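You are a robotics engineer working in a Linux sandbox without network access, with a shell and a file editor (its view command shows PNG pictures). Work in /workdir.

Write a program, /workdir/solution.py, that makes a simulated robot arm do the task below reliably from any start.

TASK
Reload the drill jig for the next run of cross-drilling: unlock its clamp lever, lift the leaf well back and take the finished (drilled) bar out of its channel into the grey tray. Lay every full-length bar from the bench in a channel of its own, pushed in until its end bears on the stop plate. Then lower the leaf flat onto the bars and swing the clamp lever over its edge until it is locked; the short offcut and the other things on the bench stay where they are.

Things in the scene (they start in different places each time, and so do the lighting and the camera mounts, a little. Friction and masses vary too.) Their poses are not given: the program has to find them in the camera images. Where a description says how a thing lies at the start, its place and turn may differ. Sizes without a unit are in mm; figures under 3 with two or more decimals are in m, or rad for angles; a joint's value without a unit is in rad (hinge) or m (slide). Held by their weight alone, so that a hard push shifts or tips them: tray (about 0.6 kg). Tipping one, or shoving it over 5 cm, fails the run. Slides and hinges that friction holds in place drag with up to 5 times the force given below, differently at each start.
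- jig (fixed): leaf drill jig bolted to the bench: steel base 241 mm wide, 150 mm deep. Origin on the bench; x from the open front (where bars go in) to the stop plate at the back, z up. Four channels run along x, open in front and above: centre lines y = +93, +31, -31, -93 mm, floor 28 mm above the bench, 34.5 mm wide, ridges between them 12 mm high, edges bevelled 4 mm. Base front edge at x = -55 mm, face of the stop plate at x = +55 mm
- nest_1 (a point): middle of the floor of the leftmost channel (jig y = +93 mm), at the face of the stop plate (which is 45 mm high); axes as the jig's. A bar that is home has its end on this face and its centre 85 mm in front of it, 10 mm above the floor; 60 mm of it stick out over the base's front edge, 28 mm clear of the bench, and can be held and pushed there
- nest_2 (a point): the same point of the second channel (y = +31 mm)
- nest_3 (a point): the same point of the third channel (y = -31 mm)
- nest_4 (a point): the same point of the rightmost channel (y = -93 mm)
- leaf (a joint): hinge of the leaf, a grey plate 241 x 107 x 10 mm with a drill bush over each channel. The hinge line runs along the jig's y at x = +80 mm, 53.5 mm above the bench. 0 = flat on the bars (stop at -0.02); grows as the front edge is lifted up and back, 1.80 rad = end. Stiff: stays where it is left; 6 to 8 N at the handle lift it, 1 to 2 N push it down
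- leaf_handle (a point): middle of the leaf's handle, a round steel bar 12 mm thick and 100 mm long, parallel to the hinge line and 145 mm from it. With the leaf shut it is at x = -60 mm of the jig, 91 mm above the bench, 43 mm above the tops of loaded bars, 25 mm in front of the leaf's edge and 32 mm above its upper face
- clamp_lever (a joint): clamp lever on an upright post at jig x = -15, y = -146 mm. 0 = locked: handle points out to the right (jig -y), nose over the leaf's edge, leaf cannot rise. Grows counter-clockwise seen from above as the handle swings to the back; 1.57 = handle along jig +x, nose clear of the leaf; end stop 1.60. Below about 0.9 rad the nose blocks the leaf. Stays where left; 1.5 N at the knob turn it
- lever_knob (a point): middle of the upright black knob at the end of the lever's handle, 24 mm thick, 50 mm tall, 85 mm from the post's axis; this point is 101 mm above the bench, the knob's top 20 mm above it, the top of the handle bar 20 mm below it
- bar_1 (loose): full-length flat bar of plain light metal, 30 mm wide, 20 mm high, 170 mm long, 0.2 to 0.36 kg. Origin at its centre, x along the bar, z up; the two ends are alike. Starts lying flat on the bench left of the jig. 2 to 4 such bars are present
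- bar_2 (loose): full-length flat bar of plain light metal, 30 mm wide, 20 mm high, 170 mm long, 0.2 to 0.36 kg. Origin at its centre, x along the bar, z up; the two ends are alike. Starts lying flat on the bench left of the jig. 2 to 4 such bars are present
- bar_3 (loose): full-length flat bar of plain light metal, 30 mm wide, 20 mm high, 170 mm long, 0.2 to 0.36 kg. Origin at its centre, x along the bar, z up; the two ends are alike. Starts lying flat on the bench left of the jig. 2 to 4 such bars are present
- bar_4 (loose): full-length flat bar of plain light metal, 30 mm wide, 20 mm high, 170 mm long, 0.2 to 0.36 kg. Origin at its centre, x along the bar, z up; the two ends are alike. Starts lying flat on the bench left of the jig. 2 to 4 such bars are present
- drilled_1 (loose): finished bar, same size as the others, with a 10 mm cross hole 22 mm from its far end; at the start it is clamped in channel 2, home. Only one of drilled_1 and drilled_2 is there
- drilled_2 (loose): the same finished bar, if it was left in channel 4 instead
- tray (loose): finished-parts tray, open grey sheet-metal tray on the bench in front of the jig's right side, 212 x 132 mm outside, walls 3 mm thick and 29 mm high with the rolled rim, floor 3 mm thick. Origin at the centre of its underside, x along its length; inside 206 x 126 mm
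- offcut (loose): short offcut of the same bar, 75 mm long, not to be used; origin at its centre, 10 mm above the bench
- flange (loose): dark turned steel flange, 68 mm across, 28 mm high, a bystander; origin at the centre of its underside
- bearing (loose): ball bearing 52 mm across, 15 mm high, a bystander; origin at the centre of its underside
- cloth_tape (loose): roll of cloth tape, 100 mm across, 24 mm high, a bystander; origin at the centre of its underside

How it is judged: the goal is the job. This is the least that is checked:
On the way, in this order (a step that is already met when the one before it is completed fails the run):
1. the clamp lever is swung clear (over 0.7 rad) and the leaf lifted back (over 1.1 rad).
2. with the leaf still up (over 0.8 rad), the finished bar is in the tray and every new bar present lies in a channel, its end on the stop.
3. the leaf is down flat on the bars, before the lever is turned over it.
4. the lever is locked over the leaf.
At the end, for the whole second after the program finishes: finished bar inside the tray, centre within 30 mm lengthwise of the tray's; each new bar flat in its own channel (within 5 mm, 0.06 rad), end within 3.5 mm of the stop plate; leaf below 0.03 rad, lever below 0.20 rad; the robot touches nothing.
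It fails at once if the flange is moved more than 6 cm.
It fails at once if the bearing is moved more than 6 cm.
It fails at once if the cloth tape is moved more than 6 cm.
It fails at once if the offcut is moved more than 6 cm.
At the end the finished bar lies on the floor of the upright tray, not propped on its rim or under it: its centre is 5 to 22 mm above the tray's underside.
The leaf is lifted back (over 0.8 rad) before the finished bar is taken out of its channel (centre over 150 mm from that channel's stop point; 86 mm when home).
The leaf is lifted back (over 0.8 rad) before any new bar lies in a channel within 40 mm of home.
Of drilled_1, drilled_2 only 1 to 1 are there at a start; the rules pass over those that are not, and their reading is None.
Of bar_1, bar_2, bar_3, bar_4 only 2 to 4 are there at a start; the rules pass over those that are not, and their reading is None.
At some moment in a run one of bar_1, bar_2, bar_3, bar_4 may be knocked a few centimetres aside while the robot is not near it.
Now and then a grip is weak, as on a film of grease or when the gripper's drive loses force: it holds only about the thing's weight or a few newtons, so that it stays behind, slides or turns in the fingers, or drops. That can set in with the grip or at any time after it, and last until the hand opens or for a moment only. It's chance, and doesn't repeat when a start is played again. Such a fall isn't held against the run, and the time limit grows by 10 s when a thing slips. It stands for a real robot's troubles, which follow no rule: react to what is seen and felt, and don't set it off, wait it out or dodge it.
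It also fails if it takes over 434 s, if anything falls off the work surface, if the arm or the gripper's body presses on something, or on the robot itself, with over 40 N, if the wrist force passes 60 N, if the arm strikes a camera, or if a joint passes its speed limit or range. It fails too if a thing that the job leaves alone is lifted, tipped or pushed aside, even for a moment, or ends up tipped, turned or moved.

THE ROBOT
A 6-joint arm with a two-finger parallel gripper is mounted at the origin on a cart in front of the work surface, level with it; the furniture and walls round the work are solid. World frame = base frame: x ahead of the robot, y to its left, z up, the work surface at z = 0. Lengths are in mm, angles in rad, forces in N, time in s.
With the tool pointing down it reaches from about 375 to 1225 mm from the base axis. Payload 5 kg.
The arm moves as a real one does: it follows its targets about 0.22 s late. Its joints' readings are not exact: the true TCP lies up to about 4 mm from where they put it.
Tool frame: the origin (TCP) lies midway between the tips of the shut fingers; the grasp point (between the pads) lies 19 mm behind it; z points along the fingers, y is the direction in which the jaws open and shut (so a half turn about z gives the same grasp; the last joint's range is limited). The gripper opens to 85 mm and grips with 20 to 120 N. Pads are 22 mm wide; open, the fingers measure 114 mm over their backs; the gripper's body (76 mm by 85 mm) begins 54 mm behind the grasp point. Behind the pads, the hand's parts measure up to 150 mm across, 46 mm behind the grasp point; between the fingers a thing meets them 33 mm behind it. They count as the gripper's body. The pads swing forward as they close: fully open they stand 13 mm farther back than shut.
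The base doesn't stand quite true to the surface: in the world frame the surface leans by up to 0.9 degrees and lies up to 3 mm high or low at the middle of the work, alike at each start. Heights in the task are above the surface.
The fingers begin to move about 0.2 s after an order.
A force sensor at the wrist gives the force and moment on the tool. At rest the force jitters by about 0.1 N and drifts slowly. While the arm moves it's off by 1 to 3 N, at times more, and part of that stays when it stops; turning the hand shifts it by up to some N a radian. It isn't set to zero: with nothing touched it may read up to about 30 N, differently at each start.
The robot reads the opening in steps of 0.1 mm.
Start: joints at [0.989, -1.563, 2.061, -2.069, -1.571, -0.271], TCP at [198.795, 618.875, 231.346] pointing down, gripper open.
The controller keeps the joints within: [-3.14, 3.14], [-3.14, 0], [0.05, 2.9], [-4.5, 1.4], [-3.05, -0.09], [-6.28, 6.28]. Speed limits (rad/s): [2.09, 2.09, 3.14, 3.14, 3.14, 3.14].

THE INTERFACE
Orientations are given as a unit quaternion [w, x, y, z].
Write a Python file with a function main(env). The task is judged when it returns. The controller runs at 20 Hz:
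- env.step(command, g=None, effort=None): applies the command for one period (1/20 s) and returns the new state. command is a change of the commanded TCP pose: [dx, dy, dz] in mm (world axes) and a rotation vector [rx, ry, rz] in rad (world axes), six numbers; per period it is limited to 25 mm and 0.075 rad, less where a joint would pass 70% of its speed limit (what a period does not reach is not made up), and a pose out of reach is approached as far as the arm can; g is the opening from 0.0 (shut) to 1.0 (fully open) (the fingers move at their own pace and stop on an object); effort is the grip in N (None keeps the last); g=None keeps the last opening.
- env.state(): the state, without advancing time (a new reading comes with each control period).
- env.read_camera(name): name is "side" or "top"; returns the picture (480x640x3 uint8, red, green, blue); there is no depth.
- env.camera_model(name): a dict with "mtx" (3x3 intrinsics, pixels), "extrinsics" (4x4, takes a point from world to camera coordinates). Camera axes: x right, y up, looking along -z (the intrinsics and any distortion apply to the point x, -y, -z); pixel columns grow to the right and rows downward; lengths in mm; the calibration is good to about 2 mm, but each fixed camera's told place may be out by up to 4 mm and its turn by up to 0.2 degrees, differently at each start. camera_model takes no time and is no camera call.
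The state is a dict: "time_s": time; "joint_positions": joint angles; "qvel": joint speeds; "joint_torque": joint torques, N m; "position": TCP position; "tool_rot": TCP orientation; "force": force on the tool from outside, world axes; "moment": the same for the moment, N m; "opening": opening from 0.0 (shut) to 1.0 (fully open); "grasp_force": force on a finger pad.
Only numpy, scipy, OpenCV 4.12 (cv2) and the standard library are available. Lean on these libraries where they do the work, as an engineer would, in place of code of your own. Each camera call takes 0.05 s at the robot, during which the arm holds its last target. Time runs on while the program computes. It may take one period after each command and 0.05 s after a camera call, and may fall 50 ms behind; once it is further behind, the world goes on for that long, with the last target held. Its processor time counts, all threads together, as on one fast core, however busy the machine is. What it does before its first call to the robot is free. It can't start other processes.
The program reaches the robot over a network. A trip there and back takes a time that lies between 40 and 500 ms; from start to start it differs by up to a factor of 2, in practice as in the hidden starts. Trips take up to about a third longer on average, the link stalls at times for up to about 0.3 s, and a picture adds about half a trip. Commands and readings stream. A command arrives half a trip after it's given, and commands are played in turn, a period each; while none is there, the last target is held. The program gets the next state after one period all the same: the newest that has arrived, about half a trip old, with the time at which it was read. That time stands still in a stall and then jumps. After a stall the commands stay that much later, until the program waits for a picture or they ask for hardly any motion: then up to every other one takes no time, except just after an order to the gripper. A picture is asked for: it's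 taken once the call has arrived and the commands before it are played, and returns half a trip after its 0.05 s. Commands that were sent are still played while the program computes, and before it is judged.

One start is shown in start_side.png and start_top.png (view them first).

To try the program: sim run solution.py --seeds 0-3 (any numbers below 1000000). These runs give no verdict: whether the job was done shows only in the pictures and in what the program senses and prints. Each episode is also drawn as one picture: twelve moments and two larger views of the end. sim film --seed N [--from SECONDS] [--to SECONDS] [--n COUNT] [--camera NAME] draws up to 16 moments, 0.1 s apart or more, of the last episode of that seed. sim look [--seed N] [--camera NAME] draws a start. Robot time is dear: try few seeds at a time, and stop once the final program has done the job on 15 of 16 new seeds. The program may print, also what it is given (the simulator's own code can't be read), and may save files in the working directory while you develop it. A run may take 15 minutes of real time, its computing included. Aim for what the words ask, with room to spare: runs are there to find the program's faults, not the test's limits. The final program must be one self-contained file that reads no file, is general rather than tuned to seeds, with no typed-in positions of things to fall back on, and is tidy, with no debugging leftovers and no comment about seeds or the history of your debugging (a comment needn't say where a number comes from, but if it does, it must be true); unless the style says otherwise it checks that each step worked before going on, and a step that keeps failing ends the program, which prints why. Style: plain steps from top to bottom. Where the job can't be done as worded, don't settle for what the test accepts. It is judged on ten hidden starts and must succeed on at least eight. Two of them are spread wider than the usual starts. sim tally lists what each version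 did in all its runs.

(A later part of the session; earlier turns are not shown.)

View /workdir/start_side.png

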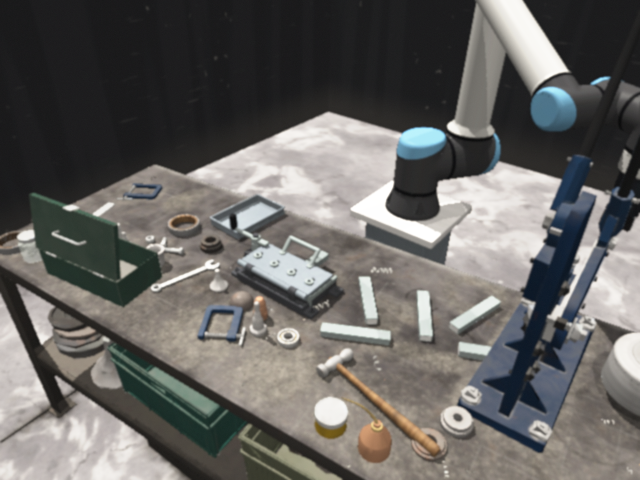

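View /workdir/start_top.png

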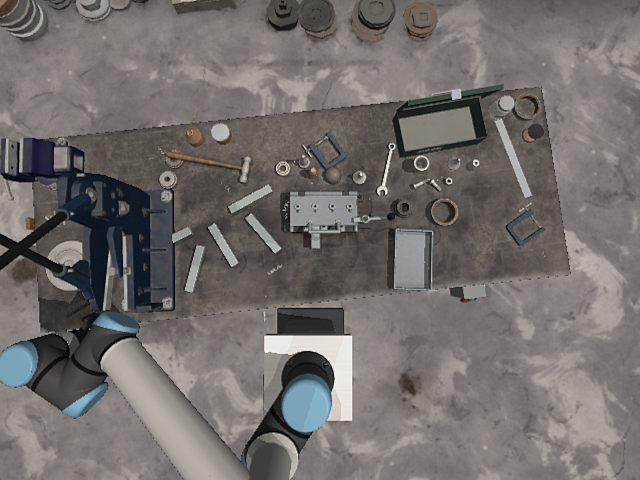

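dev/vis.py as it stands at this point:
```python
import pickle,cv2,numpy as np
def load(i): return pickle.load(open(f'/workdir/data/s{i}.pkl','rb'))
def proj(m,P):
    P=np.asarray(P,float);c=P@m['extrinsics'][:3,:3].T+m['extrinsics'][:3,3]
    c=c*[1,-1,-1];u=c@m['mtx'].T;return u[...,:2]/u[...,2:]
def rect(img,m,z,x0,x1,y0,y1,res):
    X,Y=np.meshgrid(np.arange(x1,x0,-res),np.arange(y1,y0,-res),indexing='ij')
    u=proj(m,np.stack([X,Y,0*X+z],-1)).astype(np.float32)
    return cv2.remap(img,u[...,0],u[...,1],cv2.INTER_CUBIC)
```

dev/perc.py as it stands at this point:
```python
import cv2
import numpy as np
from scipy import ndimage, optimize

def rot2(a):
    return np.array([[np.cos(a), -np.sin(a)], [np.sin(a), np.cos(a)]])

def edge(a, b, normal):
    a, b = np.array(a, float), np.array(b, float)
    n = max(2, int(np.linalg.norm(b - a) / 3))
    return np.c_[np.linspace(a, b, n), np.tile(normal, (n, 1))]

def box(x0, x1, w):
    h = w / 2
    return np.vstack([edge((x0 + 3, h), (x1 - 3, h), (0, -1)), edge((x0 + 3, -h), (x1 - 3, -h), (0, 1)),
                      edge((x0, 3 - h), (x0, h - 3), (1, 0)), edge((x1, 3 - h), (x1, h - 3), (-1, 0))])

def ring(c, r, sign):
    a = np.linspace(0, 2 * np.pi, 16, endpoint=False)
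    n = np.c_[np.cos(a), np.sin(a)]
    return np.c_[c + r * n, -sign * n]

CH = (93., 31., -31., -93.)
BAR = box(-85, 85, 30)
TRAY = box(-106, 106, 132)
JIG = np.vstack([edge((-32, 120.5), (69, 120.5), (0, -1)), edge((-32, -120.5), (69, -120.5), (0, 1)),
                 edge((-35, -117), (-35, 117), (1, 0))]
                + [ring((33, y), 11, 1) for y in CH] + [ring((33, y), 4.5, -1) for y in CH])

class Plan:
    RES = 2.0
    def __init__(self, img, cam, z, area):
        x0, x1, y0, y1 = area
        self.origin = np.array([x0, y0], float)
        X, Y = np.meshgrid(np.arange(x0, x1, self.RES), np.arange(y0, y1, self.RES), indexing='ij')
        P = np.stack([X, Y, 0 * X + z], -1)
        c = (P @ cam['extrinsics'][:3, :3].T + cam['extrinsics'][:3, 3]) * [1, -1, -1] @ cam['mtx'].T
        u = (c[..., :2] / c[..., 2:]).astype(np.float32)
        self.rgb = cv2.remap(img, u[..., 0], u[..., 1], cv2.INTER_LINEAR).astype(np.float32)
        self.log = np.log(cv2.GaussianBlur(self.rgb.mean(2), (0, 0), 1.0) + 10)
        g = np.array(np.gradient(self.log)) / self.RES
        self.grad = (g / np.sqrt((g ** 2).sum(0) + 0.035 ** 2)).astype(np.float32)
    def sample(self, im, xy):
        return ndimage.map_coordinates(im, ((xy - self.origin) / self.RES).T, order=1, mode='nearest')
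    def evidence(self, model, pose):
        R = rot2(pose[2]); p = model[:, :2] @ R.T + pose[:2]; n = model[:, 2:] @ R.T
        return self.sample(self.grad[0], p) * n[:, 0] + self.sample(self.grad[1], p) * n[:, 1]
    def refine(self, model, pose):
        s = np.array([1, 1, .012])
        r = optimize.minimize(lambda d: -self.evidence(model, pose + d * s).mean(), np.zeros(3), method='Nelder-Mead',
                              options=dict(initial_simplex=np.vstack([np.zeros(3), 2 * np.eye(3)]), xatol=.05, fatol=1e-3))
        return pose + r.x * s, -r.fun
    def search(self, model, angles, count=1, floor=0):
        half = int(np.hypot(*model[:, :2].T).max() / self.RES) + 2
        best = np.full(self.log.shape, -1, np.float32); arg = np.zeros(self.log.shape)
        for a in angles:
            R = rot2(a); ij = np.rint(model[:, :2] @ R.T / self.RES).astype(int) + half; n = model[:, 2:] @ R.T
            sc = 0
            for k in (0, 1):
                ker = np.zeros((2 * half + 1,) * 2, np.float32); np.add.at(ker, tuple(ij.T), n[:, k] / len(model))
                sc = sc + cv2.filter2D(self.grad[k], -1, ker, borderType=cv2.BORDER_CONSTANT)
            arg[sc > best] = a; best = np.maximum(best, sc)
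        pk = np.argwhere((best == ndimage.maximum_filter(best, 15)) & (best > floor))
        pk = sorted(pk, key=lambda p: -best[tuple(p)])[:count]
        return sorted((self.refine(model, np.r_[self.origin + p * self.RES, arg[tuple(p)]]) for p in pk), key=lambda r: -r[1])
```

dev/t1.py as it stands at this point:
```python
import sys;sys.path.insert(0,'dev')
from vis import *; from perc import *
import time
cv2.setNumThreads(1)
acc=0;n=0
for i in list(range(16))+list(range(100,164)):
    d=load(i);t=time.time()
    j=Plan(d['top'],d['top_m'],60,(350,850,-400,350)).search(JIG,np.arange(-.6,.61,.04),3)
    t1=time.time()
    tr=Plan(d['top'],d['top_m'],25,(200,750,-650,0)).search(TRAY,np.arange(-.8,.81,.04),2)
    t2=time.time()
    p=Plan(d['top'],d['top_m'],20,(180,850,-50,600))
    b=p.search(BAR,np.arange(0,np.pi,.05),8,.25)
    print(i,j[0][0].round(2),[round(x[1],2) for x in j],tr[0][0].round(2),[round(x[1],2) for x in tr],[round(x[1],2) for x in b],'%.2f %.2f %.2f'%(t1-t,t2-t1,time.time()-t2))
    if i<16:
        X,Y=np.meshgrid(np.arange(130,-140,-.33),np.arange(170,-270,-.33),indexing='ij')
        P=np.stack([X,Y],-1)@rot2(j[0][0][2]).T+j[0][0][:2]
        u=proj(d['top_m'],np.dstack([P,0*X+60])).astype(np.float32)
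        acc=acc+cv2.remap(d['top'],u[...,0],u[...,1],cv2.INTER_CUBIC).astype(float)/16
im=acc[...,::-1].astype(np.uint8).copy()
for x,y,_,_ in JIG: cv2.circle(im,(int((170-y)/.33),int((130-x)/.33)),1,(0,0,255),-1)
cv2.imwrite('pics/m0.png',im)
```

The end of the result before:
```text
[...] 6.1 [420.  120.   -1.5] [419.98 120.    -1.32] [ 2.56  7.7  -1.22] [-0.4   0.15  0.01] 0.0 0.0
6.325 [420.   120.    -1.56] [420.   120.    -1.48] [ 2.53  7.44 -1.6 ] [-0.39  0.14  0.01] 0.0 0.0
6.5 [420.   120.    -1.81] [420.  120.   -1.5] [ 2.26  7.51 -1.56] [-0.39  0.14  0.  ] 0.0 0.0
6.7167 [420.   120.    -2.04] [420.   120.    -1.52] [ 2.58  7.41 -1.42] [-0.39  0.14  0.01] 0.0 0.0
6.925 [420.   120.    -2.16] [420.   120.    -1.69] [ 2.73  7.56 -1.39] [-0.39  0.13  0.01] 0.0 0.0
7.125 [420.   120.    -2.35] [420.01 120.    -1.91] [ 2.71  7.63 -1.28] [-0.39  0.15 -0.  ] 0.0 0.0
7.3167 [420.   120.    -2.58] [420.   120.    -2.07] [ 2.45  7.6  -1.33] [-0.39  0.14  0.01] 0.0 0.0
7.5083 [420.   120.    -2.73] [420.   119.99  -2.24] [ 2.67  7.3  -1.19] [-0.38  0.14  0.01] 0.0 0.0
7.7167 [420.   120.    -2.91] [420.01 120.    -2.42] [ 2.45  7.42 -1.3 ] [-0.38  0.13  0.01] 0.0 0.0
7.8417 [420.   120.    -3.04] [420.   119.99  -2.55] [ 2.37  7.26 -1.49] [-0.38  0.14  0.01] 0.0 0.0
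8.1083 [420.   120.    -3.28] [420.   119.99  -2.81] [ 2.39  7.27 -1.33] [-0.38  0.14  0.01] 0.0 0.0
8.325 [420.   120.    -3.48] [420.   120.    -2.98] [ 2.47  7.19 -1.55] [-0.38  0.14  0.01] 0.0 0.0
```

```bash
cd /workdir; cat > solution.py <<'E'
"""Reload the leaf drill jig: open it, unload the finished bar, load the new bars, shut and lock it.

The top camera finds the jig, the tray and the bars by their outlines. The arm then feels for the
finished bar and the leaf's handle, which ties the camera's coordinates to its own.
Lengths are in mm, angles in rad, forces in N. A pose is (x, y, yaw).
"""
import cv2
import numpy as np
from scipy import ndimage, optimize

# The jig, in its own frame.
CHANNELS = (93.0, 31.0, -31.0, -93.0)
FLOOR_Z = 28.0
HOME_X = -30.0                              # centre of a bar that bears on the stop plate
HINGE = np.array([80.0, 53.5])              # x, z
HANDLE_ARM, HANDLE_RISE = 145.0, 0.262      # from the hinge, with the leaf shut
HANDLE_THICK = 12.0
POST = np.array([-15.0, -146.0])
LEVER_ARM, KNOB_Z, KNOB_THICK = 85.0, 101.0, 24.0
BAR_LENGTH, BAR_WIDTH, BAR_HEIGHT = 170.0, 30.0, 20.0

# The robot and its cell.
PERIOD = 0.05
FULL_OPENING = 85.0
PAD_HALF = 11.0
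FINGER_THICK = 14.5
SENSOR_HEIGHT = 0.275                       # m from the fingertips to the wrist sensor
MIN_REACH = 385.0
BENCH_SLOPE = np.array([0.008, -0.002])     # of the bench against the robot's base
LOOKOUT = np.array([230.0, -400.0, 200.0])  # here the arm hides nothing from the top camera
WORK_AREA = (180, 860, -640, 600)

# How the job is done.
LEAF_OPEN, LEVER_OPEN, LEVER_LOCKED = 1.45, 1.50, 0.03
GRIP_OFFSET = 50.0                          # bars are held this far behind their centre
GRIP_Z = 6.0                                # fingertips above a bar's underside
CARRY_Z = 54.0                              # underside of a carried bar
SAFE_Z = 150.0
SHORT_OF_HOME = 7.0
TRIES = 4


class Failed(Exception):
    """A step cannot be completed."""


class Bumped(Exception):
    """The hand met something on its way."""


class Slipped(Exception):
    """What the hand held is no longer where it was gripped."""


def rot(a):
    return np.array([[np.cos(a), -np.sin(a)], [np.sin(a), np.cos(a)]])


def heading(a):
    return np.array([np.cos(a), np.sin(a)])


def wrap(a, period=2 * np.pi):
    return (a + period / 2) % period - period / 2


def to_world(pose, xy):
    return np.asarray(xy, float) @ rot(pose[2]).T + pose[:2]


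def to_local(pose, xy):
    return (np.asarray(xy, float) - pose[:2]) @ rot(pose[2])


# ---------------------------------------------------------------- seeing

def line(a, b, normal):
    """Outline points (x, y, nx, ny) from a to b; the normal points to the brighter side."""
    n = int(np.hypot(*np.subtract(a, b)) / 3)
    return np.c_[np.linspace(a, b, n), np.tile(normal, (n, 1))]


def rectangle(length, width):
    x, y = length / 2, width / 2
    return np.vstack([line((3 - x, y), (x - 3, y), (0, -1)), line((3 - x, -y), (x - 3, -y), (0, 1)),
                      line((-x, 3 - y), (-x, y - 3), (1, 0)), line((x, 3 - y), (x, y - 3), (-1, 0))])


def circle(centre, radius, bright_inside):
    n = heading(np.linspace(0, 2 * np.pi, 16, endpoint=False)).T
    return np.c_[centre + radius * n, -n if bright_inside else n]


BAR_OUTLINE = rectangle(BAR_LENGTH, BAR_WIDTH)
OVERHANG_OUTLINE = BAR_OUTLINE[BAR_OUTLINE[:, 0] < -42]
TRAY_OUTLINE = rectangle(212, 132)
LEAF_OUTLINE = np.vstack([line((-32, 120.5), (69, 120.5), (0, -1)), line((-32, -120.5), (69, -120.5), (0, 1)),
                          line((-35, -117), (-35, 117), (1, 0))]
                         + [circle((33, y), 11, True) for y in CHANNELS]
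                         + [circle((33, y), 4.5, False) for y in CHANNELS])


class Plan:
    """A picture redrawn as a map of the level plane at height z."""
    CELL = 2.0

    def __init__(self, picture, z, area=WORK_AREA, fill_gaps=False):
        image, camera = picture
        self.corner = np.array([area[0], area[2]], float)
        x, y = np.meshgrid(np.arange(*area[:2], self.CELL), np.arange(*area[2:], self.CELL), indexing="ij")
        points = np.stack([x, y, np.full_like(x, z), np.ones_like(x)], -1)
        rays = (points @ camera["extrinsics"][:3].T * [1, -1, -1]) @ camera["mtx"].T
        pixels = (rays[..., :2] / rays[..., 2:]).astype(np.float32)
        rgb = cv2.GaussianBlur(cv2.remap(image.astype(np.float32), pixels, None, cv2.INTER_LINEAR), (0, 0), 1.0)
        grey = rgb.mean(2)
        if fill_gaps:
            grey = cv2.morphologyEx(grey, cv2.MORPH_CLOSE, np.ones((7, 7)))
        self.log = np.log(grey + 10)

        # The dark blue bench shear can hide the end of a bar, so its border is no evidence of one.
        blue = (rgb[..., 2] > 1.3 * rgb[..., 0] + 2) & (grey < 110)
        self.hidden = ndimage.binary_dilation(ndimage.binary_opening(blue, np.ones((7, 7))), iterations=4)
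        self.slope = np.array(np.gradient(grey)) * ~self.hidden
        # Edges of relative brightness, levelled off so that one in a shadow counts like any other.
        edges = np.array(np.gradient(self.log)) * ~self.hidden
        self.edges = edges / np.sqrt((edges ** 2).sum(0) + 0.07 ** 2)

    def cells(self, xy):
        return (xy - self.corner) / self.CELL

    def sample(self, layer, xy):
        return ndimage.map_coordinates(layer, self.cells(xy).T, output=float, order=1, mode="nearest")

    def along_normals(self, field, outline, pose):
        points, normals = to_world(pose, outline[:, :2]), outline[:, 2:] @ rot(pose[2]).T
        return self.sample(field[0], points) * normals[:, 0] + self.sample(field[1], points) * normals[:, 1]

    def score(self, outline, pose):
        """The share of the outline that shows at this pose, of the part that is not hidden."""
        seen = self.sample(self.hidden, to_world(pose, outline[:, :2])) < 0.5
        return self.along_normals(self.edges, outline, pose)[seen].sum() / max(seen.sum(), 0.55 * len(seen))

    def refine(self, outline, pose):
        unit = np.array([1, 1, 0.012])
        fit = optimize.minimize(lambda d: -self.along_normals(self.slope, outline, pose + d * unit).mean(),
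                                np.zeros(3), method="Nelder-Mead",
                                options={"initial_simplex": np.vstack([np.full(3, -0.7), 1.5 * np.eye(3)]),
                                         "xatol": 0.05, "fatol": 0.01})
        pose = pose + fit.x * unit
        return pose, self.score(outline, pose)

    def search(self, outline, yaws, count):
        """The best few (pose, score) of an outline anywhere in the map, best first."""
        half = int(np.hypot(*outline[:, :2].T).max() / self.CELL) + 2
        field = cv2.copyMakeBorder(np.dstack(self.edges).astype(np.float32), *[half] * 4, cv2.BORDER_CONSTANT)
        best, best_yaw = np.zeros(self.log.shape), np.zeros(self.log.shape)
        for yaw in yaws:
            template = np.zeros((2 * half + 1, 2 * half + 1, 2), np.float32)
            cells = np.rint(outline[:, :2] @ rot(yaw).T / self.CELL).astype(int) + half
            np.add.at(template, tuple(cells.T), outline[:, 2:] @ rot(yaw).T)
            match = cv2.matchTemplate(field, template, cv2.TM_CCORR)
            best_yaw[match > best] = yaw
            best = np.maximum(best, match)
        peaks = np.argwhere((best == ndimage.maximum_filter(best, 13)) & (best > 0))
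        peaks = peaks[np.argsort(-best[tuple(peaks.T)])[:count]]
        fits = [self.refine(outline, np.r_[self.corner + p * self.CELL, best_yaw[tuple(p)]]) for p in peaks]
        return sorted(fits, key=lambda fit: -fit[1])

    def mask(self, pose, x0, x1, half_width):
        corners = to_world(pose, [(x0, -half_width), (x1, -half_width), (x1, half_width), (x0, half_width)])
        mask = np.zeros(self.log.shape, np.uint8)
        return cv2.fillConvexPoly(mask, np.rint(self.cells(corners)[:, ::-1]).astype(np.int32), 1) > 0


def find_jig(picture):
    pose, score = Plan(picture, 60, (380, 800, -360, 320)).search(LEAF_OUTLINE, np.arange(-0.6, 0.61, 0.04), 3)[0]
    if score < 0.53:
        raise Failed("the jig is not to be seen")
    return pose


def find_tray(picture, jig):
    plan = Plan(picture, 27, (220, 720, -700, jig[1] - 80), fill_gaps=True)
    fits = plan.search(TRAY_OUTLINE, np.arange(-0.8, 0.81, 0.04), 4)
    fits = [pose for pose, score in fits if score > 0.45 and to_local(jig, pose[:2])[1] < -160]
    if not fits:
        raise Failed("the tray is not to be seen")
    return fits[0]


def around(pose, reach):
    return pose[0] - reach, pose[0] + reach, pose[1] - reach, pose[1] + reach


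def knob_place(angle, radius=LEVER_ARM):
    return POST + np.multiply.outer(radius, heading(angle - np.pi / 2))


def handle_place(angle):
    return HINGE + HANDLE_ARM * heading(np.pi - HANDLE_RISE - angle)


def lever_angle(picture, jig):
    """The angle at which a bright handle ends in a dark knob."""
    handle, knob = Plan(picture, 81, around(jig, 320)), Plan(picture, 112, around(jig, 320))
    angles = np.arange(-0.1, 1.7, 0.01)
    contrast = [handle.sample(handle.log, to_world(jig, knob_place(a, np.arange(25.0, 65, 4)))).mean()
                - knob.sample(knob.log, to_world(jig, circle(knob_place(a), 8, True)[:, :2])).mean()
                for a in angles]
    return angles[np.argmax(contrast)]


def bars_in_channels(picture, jig):
    """{channel: how far its bar is short of home}, judged by the ends that stick out in front."""
    plan = Plan(picture, FLOOR_Z + BAR_HEIGHT, around(jig, 260))
    found = {}
    for channel, y in enumerate(CHANNELS):
        poses = [np.r_[to_world(jig, (HOME_X - short, y)), jig[2]] for short in np.arange(-2.0, 24, 2)]
        pose, score = plan.refine(OVERHANG_OUTLINE, max(poses, key=lambda p: plan.score(OVERHANG_OUTLINE, p)))
        end = to_local(jig, to_world(pose, (-BAR_LENGTH / 2, 0)))
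        if score > 0.75 and abs(end[1] - y) < 6 and abs(pose[2] - jig[2]) < 0.1:
            found[channel] = HOME_X - BAR_LENGTH / 2 - end[0]
    return found


def loose_bars(plan):
    bars = []
    for pose, score in plan.search(BAR_OUTLINE, np.arange(0, np.pi, 0.06), 14):
        if score > 0.8 and all(np.hypot(*(pose - other)[:2]) > 22 for other in bars):
            bars.append(pose)
    return bars


def choose_grip(plan, bars, jig):
    """The handiest bar, as a pose that heads away from the end to hold, and the opening to reach for it with."""
    disc = cv2.getStructuringElement(cv2.MORPH_ELLIPSE, (25, 25))
    raised = ndimage.binary_opening(cv2.morphologyEx(plan.log, cv2.MORPH_TOPHAT, disc) > 0.3, np.ones((4, 4)))
    things = raised | plan.hidden | plan.mask(jig, -58, 100, 143)
    leaf = plan.mask(jig, 40, 130, 130)
    options = []
    for bar in bars:
        others = things & ~plan.mask(bar, -90, 90, BAR_WIDTH / 2 + 7)
        for pose in (bar, bar + [0, 0, np.pi]):
            x, y = to_local(pose, plan.corner + np.argwhere(others) * plan.CELL).T
            room = np.abs(y[np.abs(x + GRIP_OFFSET) < PAD_HALF + 6]).min(initial=99) - BAR_WIDTH / 2
            hand = plan.mask(pose, -GRIP_OFFSET - 45, 45 - GRIP_OFFSET, 80)
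            end_hidden = plan.hidden[plan.mask(pose, -GRIP_OFFSET - 15, 0, BAR_WIDTH / 2)].any()
            cost = (np.hypot(*to_local(jig, pose[:2])) + 40 * abs(wrap(pose[2] - jig[2]))
                    + 30 * max(0, 34 - room) + 2000 * (hand & leaf).any() + 2000 * end_hidden)
            options.append((cost, pose, BAR_WIDTH + np.clip(room - FINGER_THICK, 9, 24)))
    return min(options, key=lambda option: option[0])[1:]


# ---------------------------------------------------------------- moving

class Arm:
    """The arm with its tool pointing down; yaw is the heading of the tool's x axis."""

    def __init__(self, env):
        self.env = env
        self.state = env.state()
        self.target = np.array(self.state["position"], float)
        self.yaw = 2 * np.arctan2(self.state["tool_rot"][2], self.state["tool_rot"][1])
        self.recent = [self.state]
        self.holding = None         # thickness of what is in the fingers

    @property
    def position(self):
        return np.asarray(self.state["position"])

    @property
    def opening(self):
        return self.state["opening"] * FULL_OPENING

    def load(self, count=1):
        """The force on the fingertips. Its level part is taken from the moment, which is much quieter."""
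        moment = np.mean([s["moment"] for s in self.recent[-count:]], 0)
        upward = np.mean([s["force"][2] for s in self.recent[-count:]])
        return np.array([-moment[1] / SENSOR_HEIGHT, moment[0] / SENSOR_HEIGHT, upward])

    def step(self, target=None, yaw=None, **fingers):
        target = self.target if target is None else np.array(target, float)
        yaw = self.yaw if yaw is None else yaw
        self.state = self.env.step([*(target - self.target), 0, 0, yaw - self.yaw], **fingers)
        self.target, self.yaw = target, yaw
        self.recent = self.recent[-9:] + [self.state]

    def wait(self, seconds):
        for _ in range(round(seconds / PERIOD)):
            self.step()

    def check(self, zero, limit):
        if self.holding and abs(self.opening - self.holding) > 4:
            raise Slipped("it left the fingers")
        push = self.load() - zero
        if np.linalg.norm(push) > limit:
            where = self.position
            self.yield_to(where + 2 * push / np.linalg.norm(push))
            raise Bumped("%.0f N at %s" % (np.linalg.norm(push), where.round()))

    def yield_to(self, point):
        while np.linalg.norm(point - self.target) > 1e-6:
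            gap = point - self.target
            self.step(self.target + gap * min(1, 12 / np.linalg.norm(gap)))
        self.wait(0.8)

    def follow(self, path, seconds, limit=15.0, settle=True, zero=None):
        """Run along path(0..1) -> (point, yaw), starting and stopping smoothly."""
        zero = self.load(3) if zero is None else zero
        count = int(np.ceil(seconds / PERIOD))
        for u in 0.5 - 0.5 * np.cos(np.linspace(0, np.pi, count + 1)[1:]):
            self.step(*path(u))
            self.check(zero, limit)
        for _ in range(40 if settle else 0):
            if np.linalg.norm(self.position - self.target) < 0.6:
                break
            self.step()
            self.check(zero, limit)

    def move(self, point, yaw=None, speed=300.0, ahead=0.0, **options):
        """Go straight, skirting the robot's base. The point meant lies `ahead` of the fingertips."""
        yaw0, yaw1 = self.yaw, self.yaw if yaw is None else yaw
        start, end = self.target + np.r_[ahead * heading(yaw0), 0], np.asarray(point, float)
        nearest = min(MIN_REACH, np.hypot(*self.target[:2]), np.hypot(*(end[:2] - ahead * heading(yaw1))))

        def path(u):
            turn = yaw0 + u * (yaw1 - yaw0)
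            tip = start + u * (end - start) - np.r_[ahead * heading(turn), 0]
            tip[:2] *= max(1, nearest / np.hypot(*tip[:2]))
            return tip, turn

        distance = np.linalg.norm(end - start)
        seconds = max(distance / speed, abs(yaw1 - yaw0) / 1.1, np.sqrt(distance / 450), 0.15) * np.pi / 2
        self.follow(path, seconds, **options)

    def rise(self, z, **options):
        if z > self.target[2]:
            self.move(np.r_[self.target[:2], z], **options)

    def touch(self, direction, distance, force, lead):
        """Feel along a direction; returns where the force was met, or None.

        The target never leads the last reading by more than `lead`, which bounds the force
        however late the readings come.
        """
        self.wait(0.3)
        zero, start = self.load(4), self.target
        while (self.position - start) @ direction < distance:
            if (zero - self.load()) @ direction > force:
                where = self.position
                self.step(where - 2.5 * direction)
                self.wait(0.3)
                return where
            if (self.target - start) @ direction > distance + 2 * lead:
                break
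            spare = lead - (self.target - self.position) @ direction
            self.step(self.target + direction * np.clip(spare, lead / 100, lead / 7))
        return None

    def fingers(self, opening, effort=40.0, wait=True):
        self.holding = None
        self.step(g=opening / FULL_OPENING, effort=effort)
        if wait:
            self.wait_for_fingers(opening)

    def wait_for_fingers(self, opening):
        began = self.state["time_s"]
        for _ in range(80):
            self.step()
            still = np.ptp([s["opening"] for s in self.recent[-4:]]) * FULL_OPENING < 0.25
            fresh = self.recent[-1]["time_s"] - self.recent[-4]["time_s"] > 0.1
            if abs(self.opening - opening) < 0.7 or (still and fresh and self.state["time_s"] > began + 1.2):
                return

    def grip(self, thickness, effort):
        self.fingers(0, effort)
        if abs(self.opening - thickness) > 3:
            raise Slipped("the fingers shut to %.1f mm, not %.0f" % (self.opening, thickness))
        self.holding = thickness

    def picture(self, name="top"):
        picture = self.env.read_camera(name), self.env.camera_model(name)
        self.step()
        return picture


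class Cell:
    """Turns what the camera sees into places for the arm."""

    def __init__(self, jig):
        self.jig, self.yaw = jig, jig[2]
        self.shift = np.zeros(3)    # arm's coordinates less the camera's, found by touch
        self.forward, self.left = np.r_[heading(self.yaw), 0], np.r_[heading(self.yaw + np.pi / 2), 0]

    def seen(self, xy, z):
        return np.r_[xy, z + BENCH_SLOPE @ (xy - self.jig[:2])] + self.shift

    def at(self, x, y, z):
        return self.seen(to_world(self.jig, (x, y)), z)

    def in_jig(self, point):
        xy = point[:2] - self.shift[:2]
        return np.r_[to_local(self.jig, xy), point[2] - self.seen(xy, 0)[2]]


DOWN = np.array([0.0, 0.0, -1.0])


def travel(arm, cell, point, yaw):
    """Take the empty hand over everything to a place above the point, passing in front of the jig."""
    arm.rise(SAFE_Z, settle=False)
    start, end = cell.in_jig(arm.target), cell.in_jig(point)
    behind = [p for p in (start, end) if p[0] > -60 and p[1] > 120]
    if len(behind) == 1:
        corner = cell.at(-110, max(behind[0][1], 200), SAFE_Z)
        arm.move(corner, (arm.yaw + yaw) / 2, speed=450, settle=False)
    arm.move(np.r_[point[:2], max(point[2], SAFE_Z)], yaw, speed=450, settle=False)


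def look(arm, cell):
    travel(arm, cell, LOOKOUT, cell.yaw)
    return arm.picture()


# ---------------------------------------------------------------- the steps

def feel_for_jig(arm, cell, channel):
    """Touch the finished bar's end and sides and the top of the leaf's handle."""
    y, end, z = CHANNELS[channel], HOME_X - BAR_LENGTH / 2, FLOOR_Z + 7
    arm.fingers(0, wait=False)
    travel(arm, cell, cell.at(end - PAD_HALF - 16, y, z), cell.yaw)
    arm.move(cell.at(end - PAD_HALF - 16, y, z), speed=150)
    contact = arm.touch(cell.forward, 32, 5, 2.5)
    if contact is None:
        raise Failed("the finished bar's end is not where it was seen")
    cell.shift += cell.forward * (cell.in_jig(contact)[0] - (end - PAD_HALF))

    arm.fingers(64, wait=False)
    arm.move(cell.at(end - PAD_HALF - 10, y, z - 2))
    arm.wait_for_fingers(64)
    arm.move(cell.at(end + 14, y, z - 2), speed=50)
    arm.fingers(42)
    left = arm.touch(cell.left, 24, 5, 2.5)
    if left is not None:
        arm.move(left - 9 * cell.left)
    right = arm.touch(-cell.left, 24, 5, 2.5)
    if left is None or right is None:
        raise Failed("the finished bar's sides are not where they were seen")
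    cell.shift += cell.left * (cell.in_jig((left + right) / 2)[1] - y)
    arm.move(cell.at(end + 10, y, z))

    arm.rise(125)
    arm.fingers(0, wait=False)
    x, top = handle_place(0) + (0, HANDLE_THICK / 2)
    arm.move(cell.at(x, 0, 125))
    arm.wait_for_fingers(0)
    arm.move(cell.at(x, 0, top + 5), speed=60)
    contact = arm.touch(DOWN, 16, 3, 0.55)
    if contact is None:
        raise Failed("the leaf's handle is not where it was seen")
    cell.shift[2] += cell.in_jig(contact)[2] - top


def swing_lever(arm, cell, start, goal):
    """Lead the knob round between the fingers; they leave it a little play, so that nothing binds."""
    def pose(angle):
        return cell.at(*knob_place(angle), KNOB_Z - 6), cell.yaw - np.pi / 2 + angle

    arm.fingers(52, wait=False)
    travel(arm, cell, *pose(start))
    arm.move(pose(start)[0], speed=100)
    arm.fingers(KNOB_THICK + 3)
    arm.follow(lambda u: pose(start + u * (goal - start)), 1 + 2 * abs(goal - start), limit=25)
    arm.fingers(52)
    arm.rise(SAFE_Z)


def swing_leaf(arm, cell, start, goal):
    """Carry the handle along its arc; it turns between the pads as it goes."""
    def pose(angle):
        x, z = handle_place(angle)
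        return cell.at(x, 0, z - 16), cell.yaw - np.pi / 2

    point, yaw = pose(start)
    arm.fingers(44, wait=False)
    arm.rise(point[2] + 50)
    travel(arm, cell, point + (0, 0, 50), yaw)
    arm.move(point, speed=100)
    zero = arm.load(3)
    arm.grip(HANDLE_THICK, 40)
    arm.follow(lambda u: pose(start + u * (goal - start)), 1 + 5 * abs(goal - start), limit=45, zero=zero)
    arm.fingers(36)
    arm.rise(arm.target[2] + 45)


def press_leaf(arm, cell):
    x, top = handle_place(0) + (0, HANDLE_THICK / 2)
    arm.fingers(0, wait=False)
    arm.move(cell.at(x, 0, SAFE_Z), cell.yaw)
    arm.wait(0.3)
    zero = arm.load(4)
    arm.move(cell.at(x, 0, top + 25), speed=80)
    arm.move(cell.at(x, 0, top + 2), speed=12, limit=40)
    contact = arm.touch(DOWN, 4, 8, 0.3)
    print('leaf press', None if contact is None else cell.in_jig(contact)[2] - top, arm.load(3) - zero)
    arm.rise(SAFE_Z)


def pick(arm, cell, pose, underside, opening):
    yaw = cell.yaw + wrap(pose[2] - cell.yaw)
    point = cell.seen(to_world(pose, (-GRIP_OFFSET, 0)), underside + GRIP_Z)
    arm.fingers(opening, wait=False)
    travel(arm, cell, point, yaw)
    arm.move(point + (0, 0, 24), speed=200)
    arm.move(point, speed=30, limit=8)
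    arm.grip(BAR_WIDTH, 100)


def carry(arm, point, yaw=None, speed=150.0, **options):
    """Move the held bar; the point is the middle of its underside."""
    arm.move(point + (0, 0, GRIP_Z), yaw, speed, ahead=GRIP_OFFSET, **options)


def front_of(cell, y):
    """The jig x for a carried bar's centre that keeps it as clear of the jig as the arm's reach allows."""
    for x in np.arange(-145.0, HOME_X - 15):
        if np.hypot(*cell.at(x - GRIP_OFFSET, y, 0)[:2]) > MIN_REACH:
            break
    return x


def unload(arm, cell, channel, tray):
    y = CHANNELS[channel]
    pick(arm, cell, np.r_[to_world(cell.jig, (HOME_X, y)), cell.yaw], FLOOR_Z, 44)
    carry(arm, cell.at(HOME_X - 4, y, FLOOR_Z + 2), speed=30, limit=30, settle=False)
    carry(arm, cell.at(HOME_X - 6, y, CARRY_Z), speed=50, limit=30)
    carry(arm, cell.at(front_of(cell, y), y, CARRY_Z), settle=False)
    carry(arm, cell.at(-130, y, CARRY_Z), cell.yaw + 1.1, settle=False)
    carry(arm, cell.at(-130, -200, CARRY_Z), settle=False)
    carry(arm, cell.seen(tray[:2], CARRY_Z), tray[2])
    carry(arm, cell.seen(tray[:2], 8), speed=50, limit=8)
    print('tray touch', cell.in_jig(arm.touch(DOWN, 9, 3, 0.8))[2] - GRIP_Z)
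    arm.fingers(50)


def load(arm, cell, pose, opening, channel):
    y = CHANNELS[channel]
    pick(arm, cell, pose, 0, opening)
    arm.wait(0.3)
    zero = arm.load(5)
    carry(arm, cell.seen(pose[:2], CARRY_Z), speed=80)
    arm.wait(0.3)
    print('lift', arm.load(5) - zero, (arm.load(5) - zero)[:2] @ heading(arm.yaw))
    carry(arm, cell.at(-110, 225, CARRY_Z), settle=False)
    carry(arm, cell.at(-110, 225, CARRY_Z), cell.yaw)
    arm.picture(); arm.picture('side')
    carry(arm, cell.at(front_of(cell, y), y, CARRY_Z), settle=False)
    carry(arm, cell.at(HOME_X - SHORT_OF_HOME, y, CARRY_Z))
    arm.picture(); arm.picture('side')
    carry(arm, cell.at(HOME_X - SHORT_OF_HOME, y, FLOOR_Z + 4), speed=20, limit=10)
    print('floor touch', cell.in_jig(arm.touch(DOWN, 9, 3, 0.8))[2] - GRIP_Z - FLOOR_Z)
    arm.fingers(44)


def push_home(arm, cell, channel, short):
    y, home = CHANNELS[channel], HOME_X - BAR_LENGTH / 2 - PAD_HALF
    arm.move(cell.at(home - short - 9, y, 70), cell.yaw)
    arm.move(cell.at(home - short - 9, y, FLOOR_Z + 7), speed=80)
    arm.move(cell.at(home - 2, y, FLOOR_Z + 7), speed=20)
    contact = arm.touch(cell.forward, 6, 6, 1.5)
    print('home', cell.in_jig(contact)[0] - home)
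    arm.move(cell.at(home - 8, y, FLOOR_Z + 9), settle=False)
    arm.rise(70)


def reload_jig(arm):
    picture = arm.picture()
    cell = Cell(find_jig(picture))
    tray = find_tray(picture, cell.jig)
    lever = lever_angle(picture, cell.jig)
    finished = bars_in_channels(picture, cell.jig)
    print(cell.jig, tray, lever, finished)
    finished = list(finished)[0]

    arm.move(arm.target * (0.7, 0.7, 1), settle=False)
    feel_for_jig(arm, cell, finished)
    print('shift', cell.shift, arm.state['time_s'])
    swing_lever(arm, cell, lever, LEVER_OPEN)
    swing_leaf(arm, cell, 0, LEAF_OPEN)
    print('open', arm.state['time_s'])
    unload(arm, cell, finished, tray)
    print('unloaded', arm.state['time_s'])
    while True:
        picture = look(arm, cell)
        plan = Plan(picture, BAR_HEIGHT, (180, 860, cell.jig[1] + 60, 600))
        bars, loaded = loose_bars(plan), bars_in_channels(picture, cell.jig)
        print(arm.state['time_s'], len(bars), loaded, lever_angle(picture, cell.jig))
        if not bars:
            break
        load(arm, cell, *choose_grip(plan, bars, cell.jig), len(bars) - 1)
    arm.fingers(0, wait=False)
    travel(arm, cell, cell.at(-140, CHANNELS[max(loaded)], 70), cell.yaw)
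    for channel in sorted(loaded, reverse=True):
        push_home(arm, cell, channel, loaded[channel])
    print(bars_in_channels(look(arm, cell), cell.jig))
    swing_leaf(arm, cell, LEAF_OPEN, 0.05)
    press_leaf(arm, cell)
    swing_lever(arm, cell, LEVER_OPEN, LEVER_LOCKED)
    picture = look(arm, cell)
    print(bars_in_channels(picture, cell.jig), lever_angle(picture, cell.jig))


def main(env):
    try:
        reload_jig(Arm(env))
    except (Failed, Bumped, Slipped) as trouble:
        print("Stopped:", trouble)
E
cat > dev/tail.py <<'E'


import pickle as _pk, sys as _sys
_main = main
class _Rec:
    def __init__(s, env):
        s.e = env; s.log = []; s.n = 0; s.cmd = np.r_[env.state()['position'], 0, 0, 0.]
        s.key = '%.3f' % abs(env.camera_model('top')['extrinsics'][1, 3]); print('KEY', s.key)
        s.f = open('/workdir/data/r_%s.pkl' % s.key, 'wb')
    def state(s): return s.e.state()
    def camera_model(s, n): return s.e.camera_model(n)
    def step(s, c, **k):
        r = s.e.step(c, **k); s.cmd = s.cmd + c
        f = _sys._getframe(1); st = []
        while f and f.f_code.co_name != 'main': st.append('%s:%d' % (f.f_code.co_name, f.f_lineno)); f = f.f_back
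        _pk.dump(('s', st[::-1], s.cmd, k, r), s.f); s.f.flush(); return r
    def read_camera(s, n):
        im = s.e.read_camera(n); _pk.dump(('p', n, im, s.e.camera_model(n), s.e.state()), s.f); s.f.flush(); return im
def main(env):
    np.set_printoptions(precision=2, suppress=True)
    _main(_Rec(env))
E
cat > dev/run.sh <<'E'
#!/bin/bash
cd /workdir; cat ${2:-solution.py} dev/tail.py > dev/logged.py
sim run dev/logged.py --seeds $1 > /tmp/o.txt; grep -v KEY /tmp/o.txt | sed 's/np.float64//g'
python3 - <<'P'
import re,os
for s,k in re.findall(r'seed (\d+): .*?KEY (\S+)',open('/tmp/o.txt').read(),re.S):
    os.rename(f'/workdir/data/r_{k}.pkl',f'/workdir/data/run{s}.pkl')
P
E
chmod +x dev/run.sh
cat >> dev/vis.py <<'E'
def run(i):
    f=open(f'/workdir/data/run{i}.pkl','rb');S=[];P=[]
    try:
        while 1:
            r=pickle.load(f);(S if r[0]=='s' else P).append(r[1:])
    except Exception: pass
    return S,P
E
cat > dev/t2.py <<'E'
import sys;sys.path[:0]=['dev','.']
from vis import *; from solution import *
import time
np.set_printoptions(precision=2,suppress=True,linewidth=200)
cv2.setNumThreads(1)
ims=[]
for i in list(range(16))+list(range(100,164)):
    d=load_(i);pic=d['top'],d['top_m'];t=time.time()
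    j=find_jig(pic);t1=time.time()
    trs=Plan(pic, 27, (220, 720, -700, j[1] - 80), fill_gaps=True).search(TRAY_OUTLINE, np.arange(-0.8, 0.81, 0.04), 4);t2=time.time()
    p=Plan(pic,20,(180,860,j[1]+60,600)); f=p.search(BAR_OUTLINE, np.arange(0, np.pi, 0.06), 14);t3=time.time()
    b=loose_bars(p);g,o=choose_grip(p,b,j)
    print(i,j,trs[0][0],np.array([x[1] for x in trs[:2]]),'%.2f'%lever_angle(pic,j),{k:round(float(v),1) for k,v in bars_in_channels(pic,j).items()},len(b),np.array([x[1] for x in f[:6]]),round(o),'%.1f %.1f %.1f'%(t1-t,t2-t1,t3-t2))
    im=rect(d['top'][...,::-1].copy(),d['top_m'],20,230,800,-50,560,2.8)
    px=lambda xy:tuple(np.rint([(560-xy[1])/2.8,(800-xy[0])/2.8]).astype(int).tolist())
    for bb in b: cv2.line(im,px(to_world(bb,(-85,0))),px(to_world(bb,(85,0))),(0,0,255))
    cv2.line(im,px(to_world(g,(-50,-o/2-14))),px(to_world(g,(-50,o/2+14))),(0,255,0),2)
    cv2.putText(im,str(i),(2,12),0,.45,(0,255,255));ims.append(im)
cv2.imwrite('pics/m0.png',np.vstack([np.hstack(ims[i:i+8]) for i in range(0,80,8)]))
E
echo 'load_=load' >> dev/vis.py; python3 dev/t2.py
```

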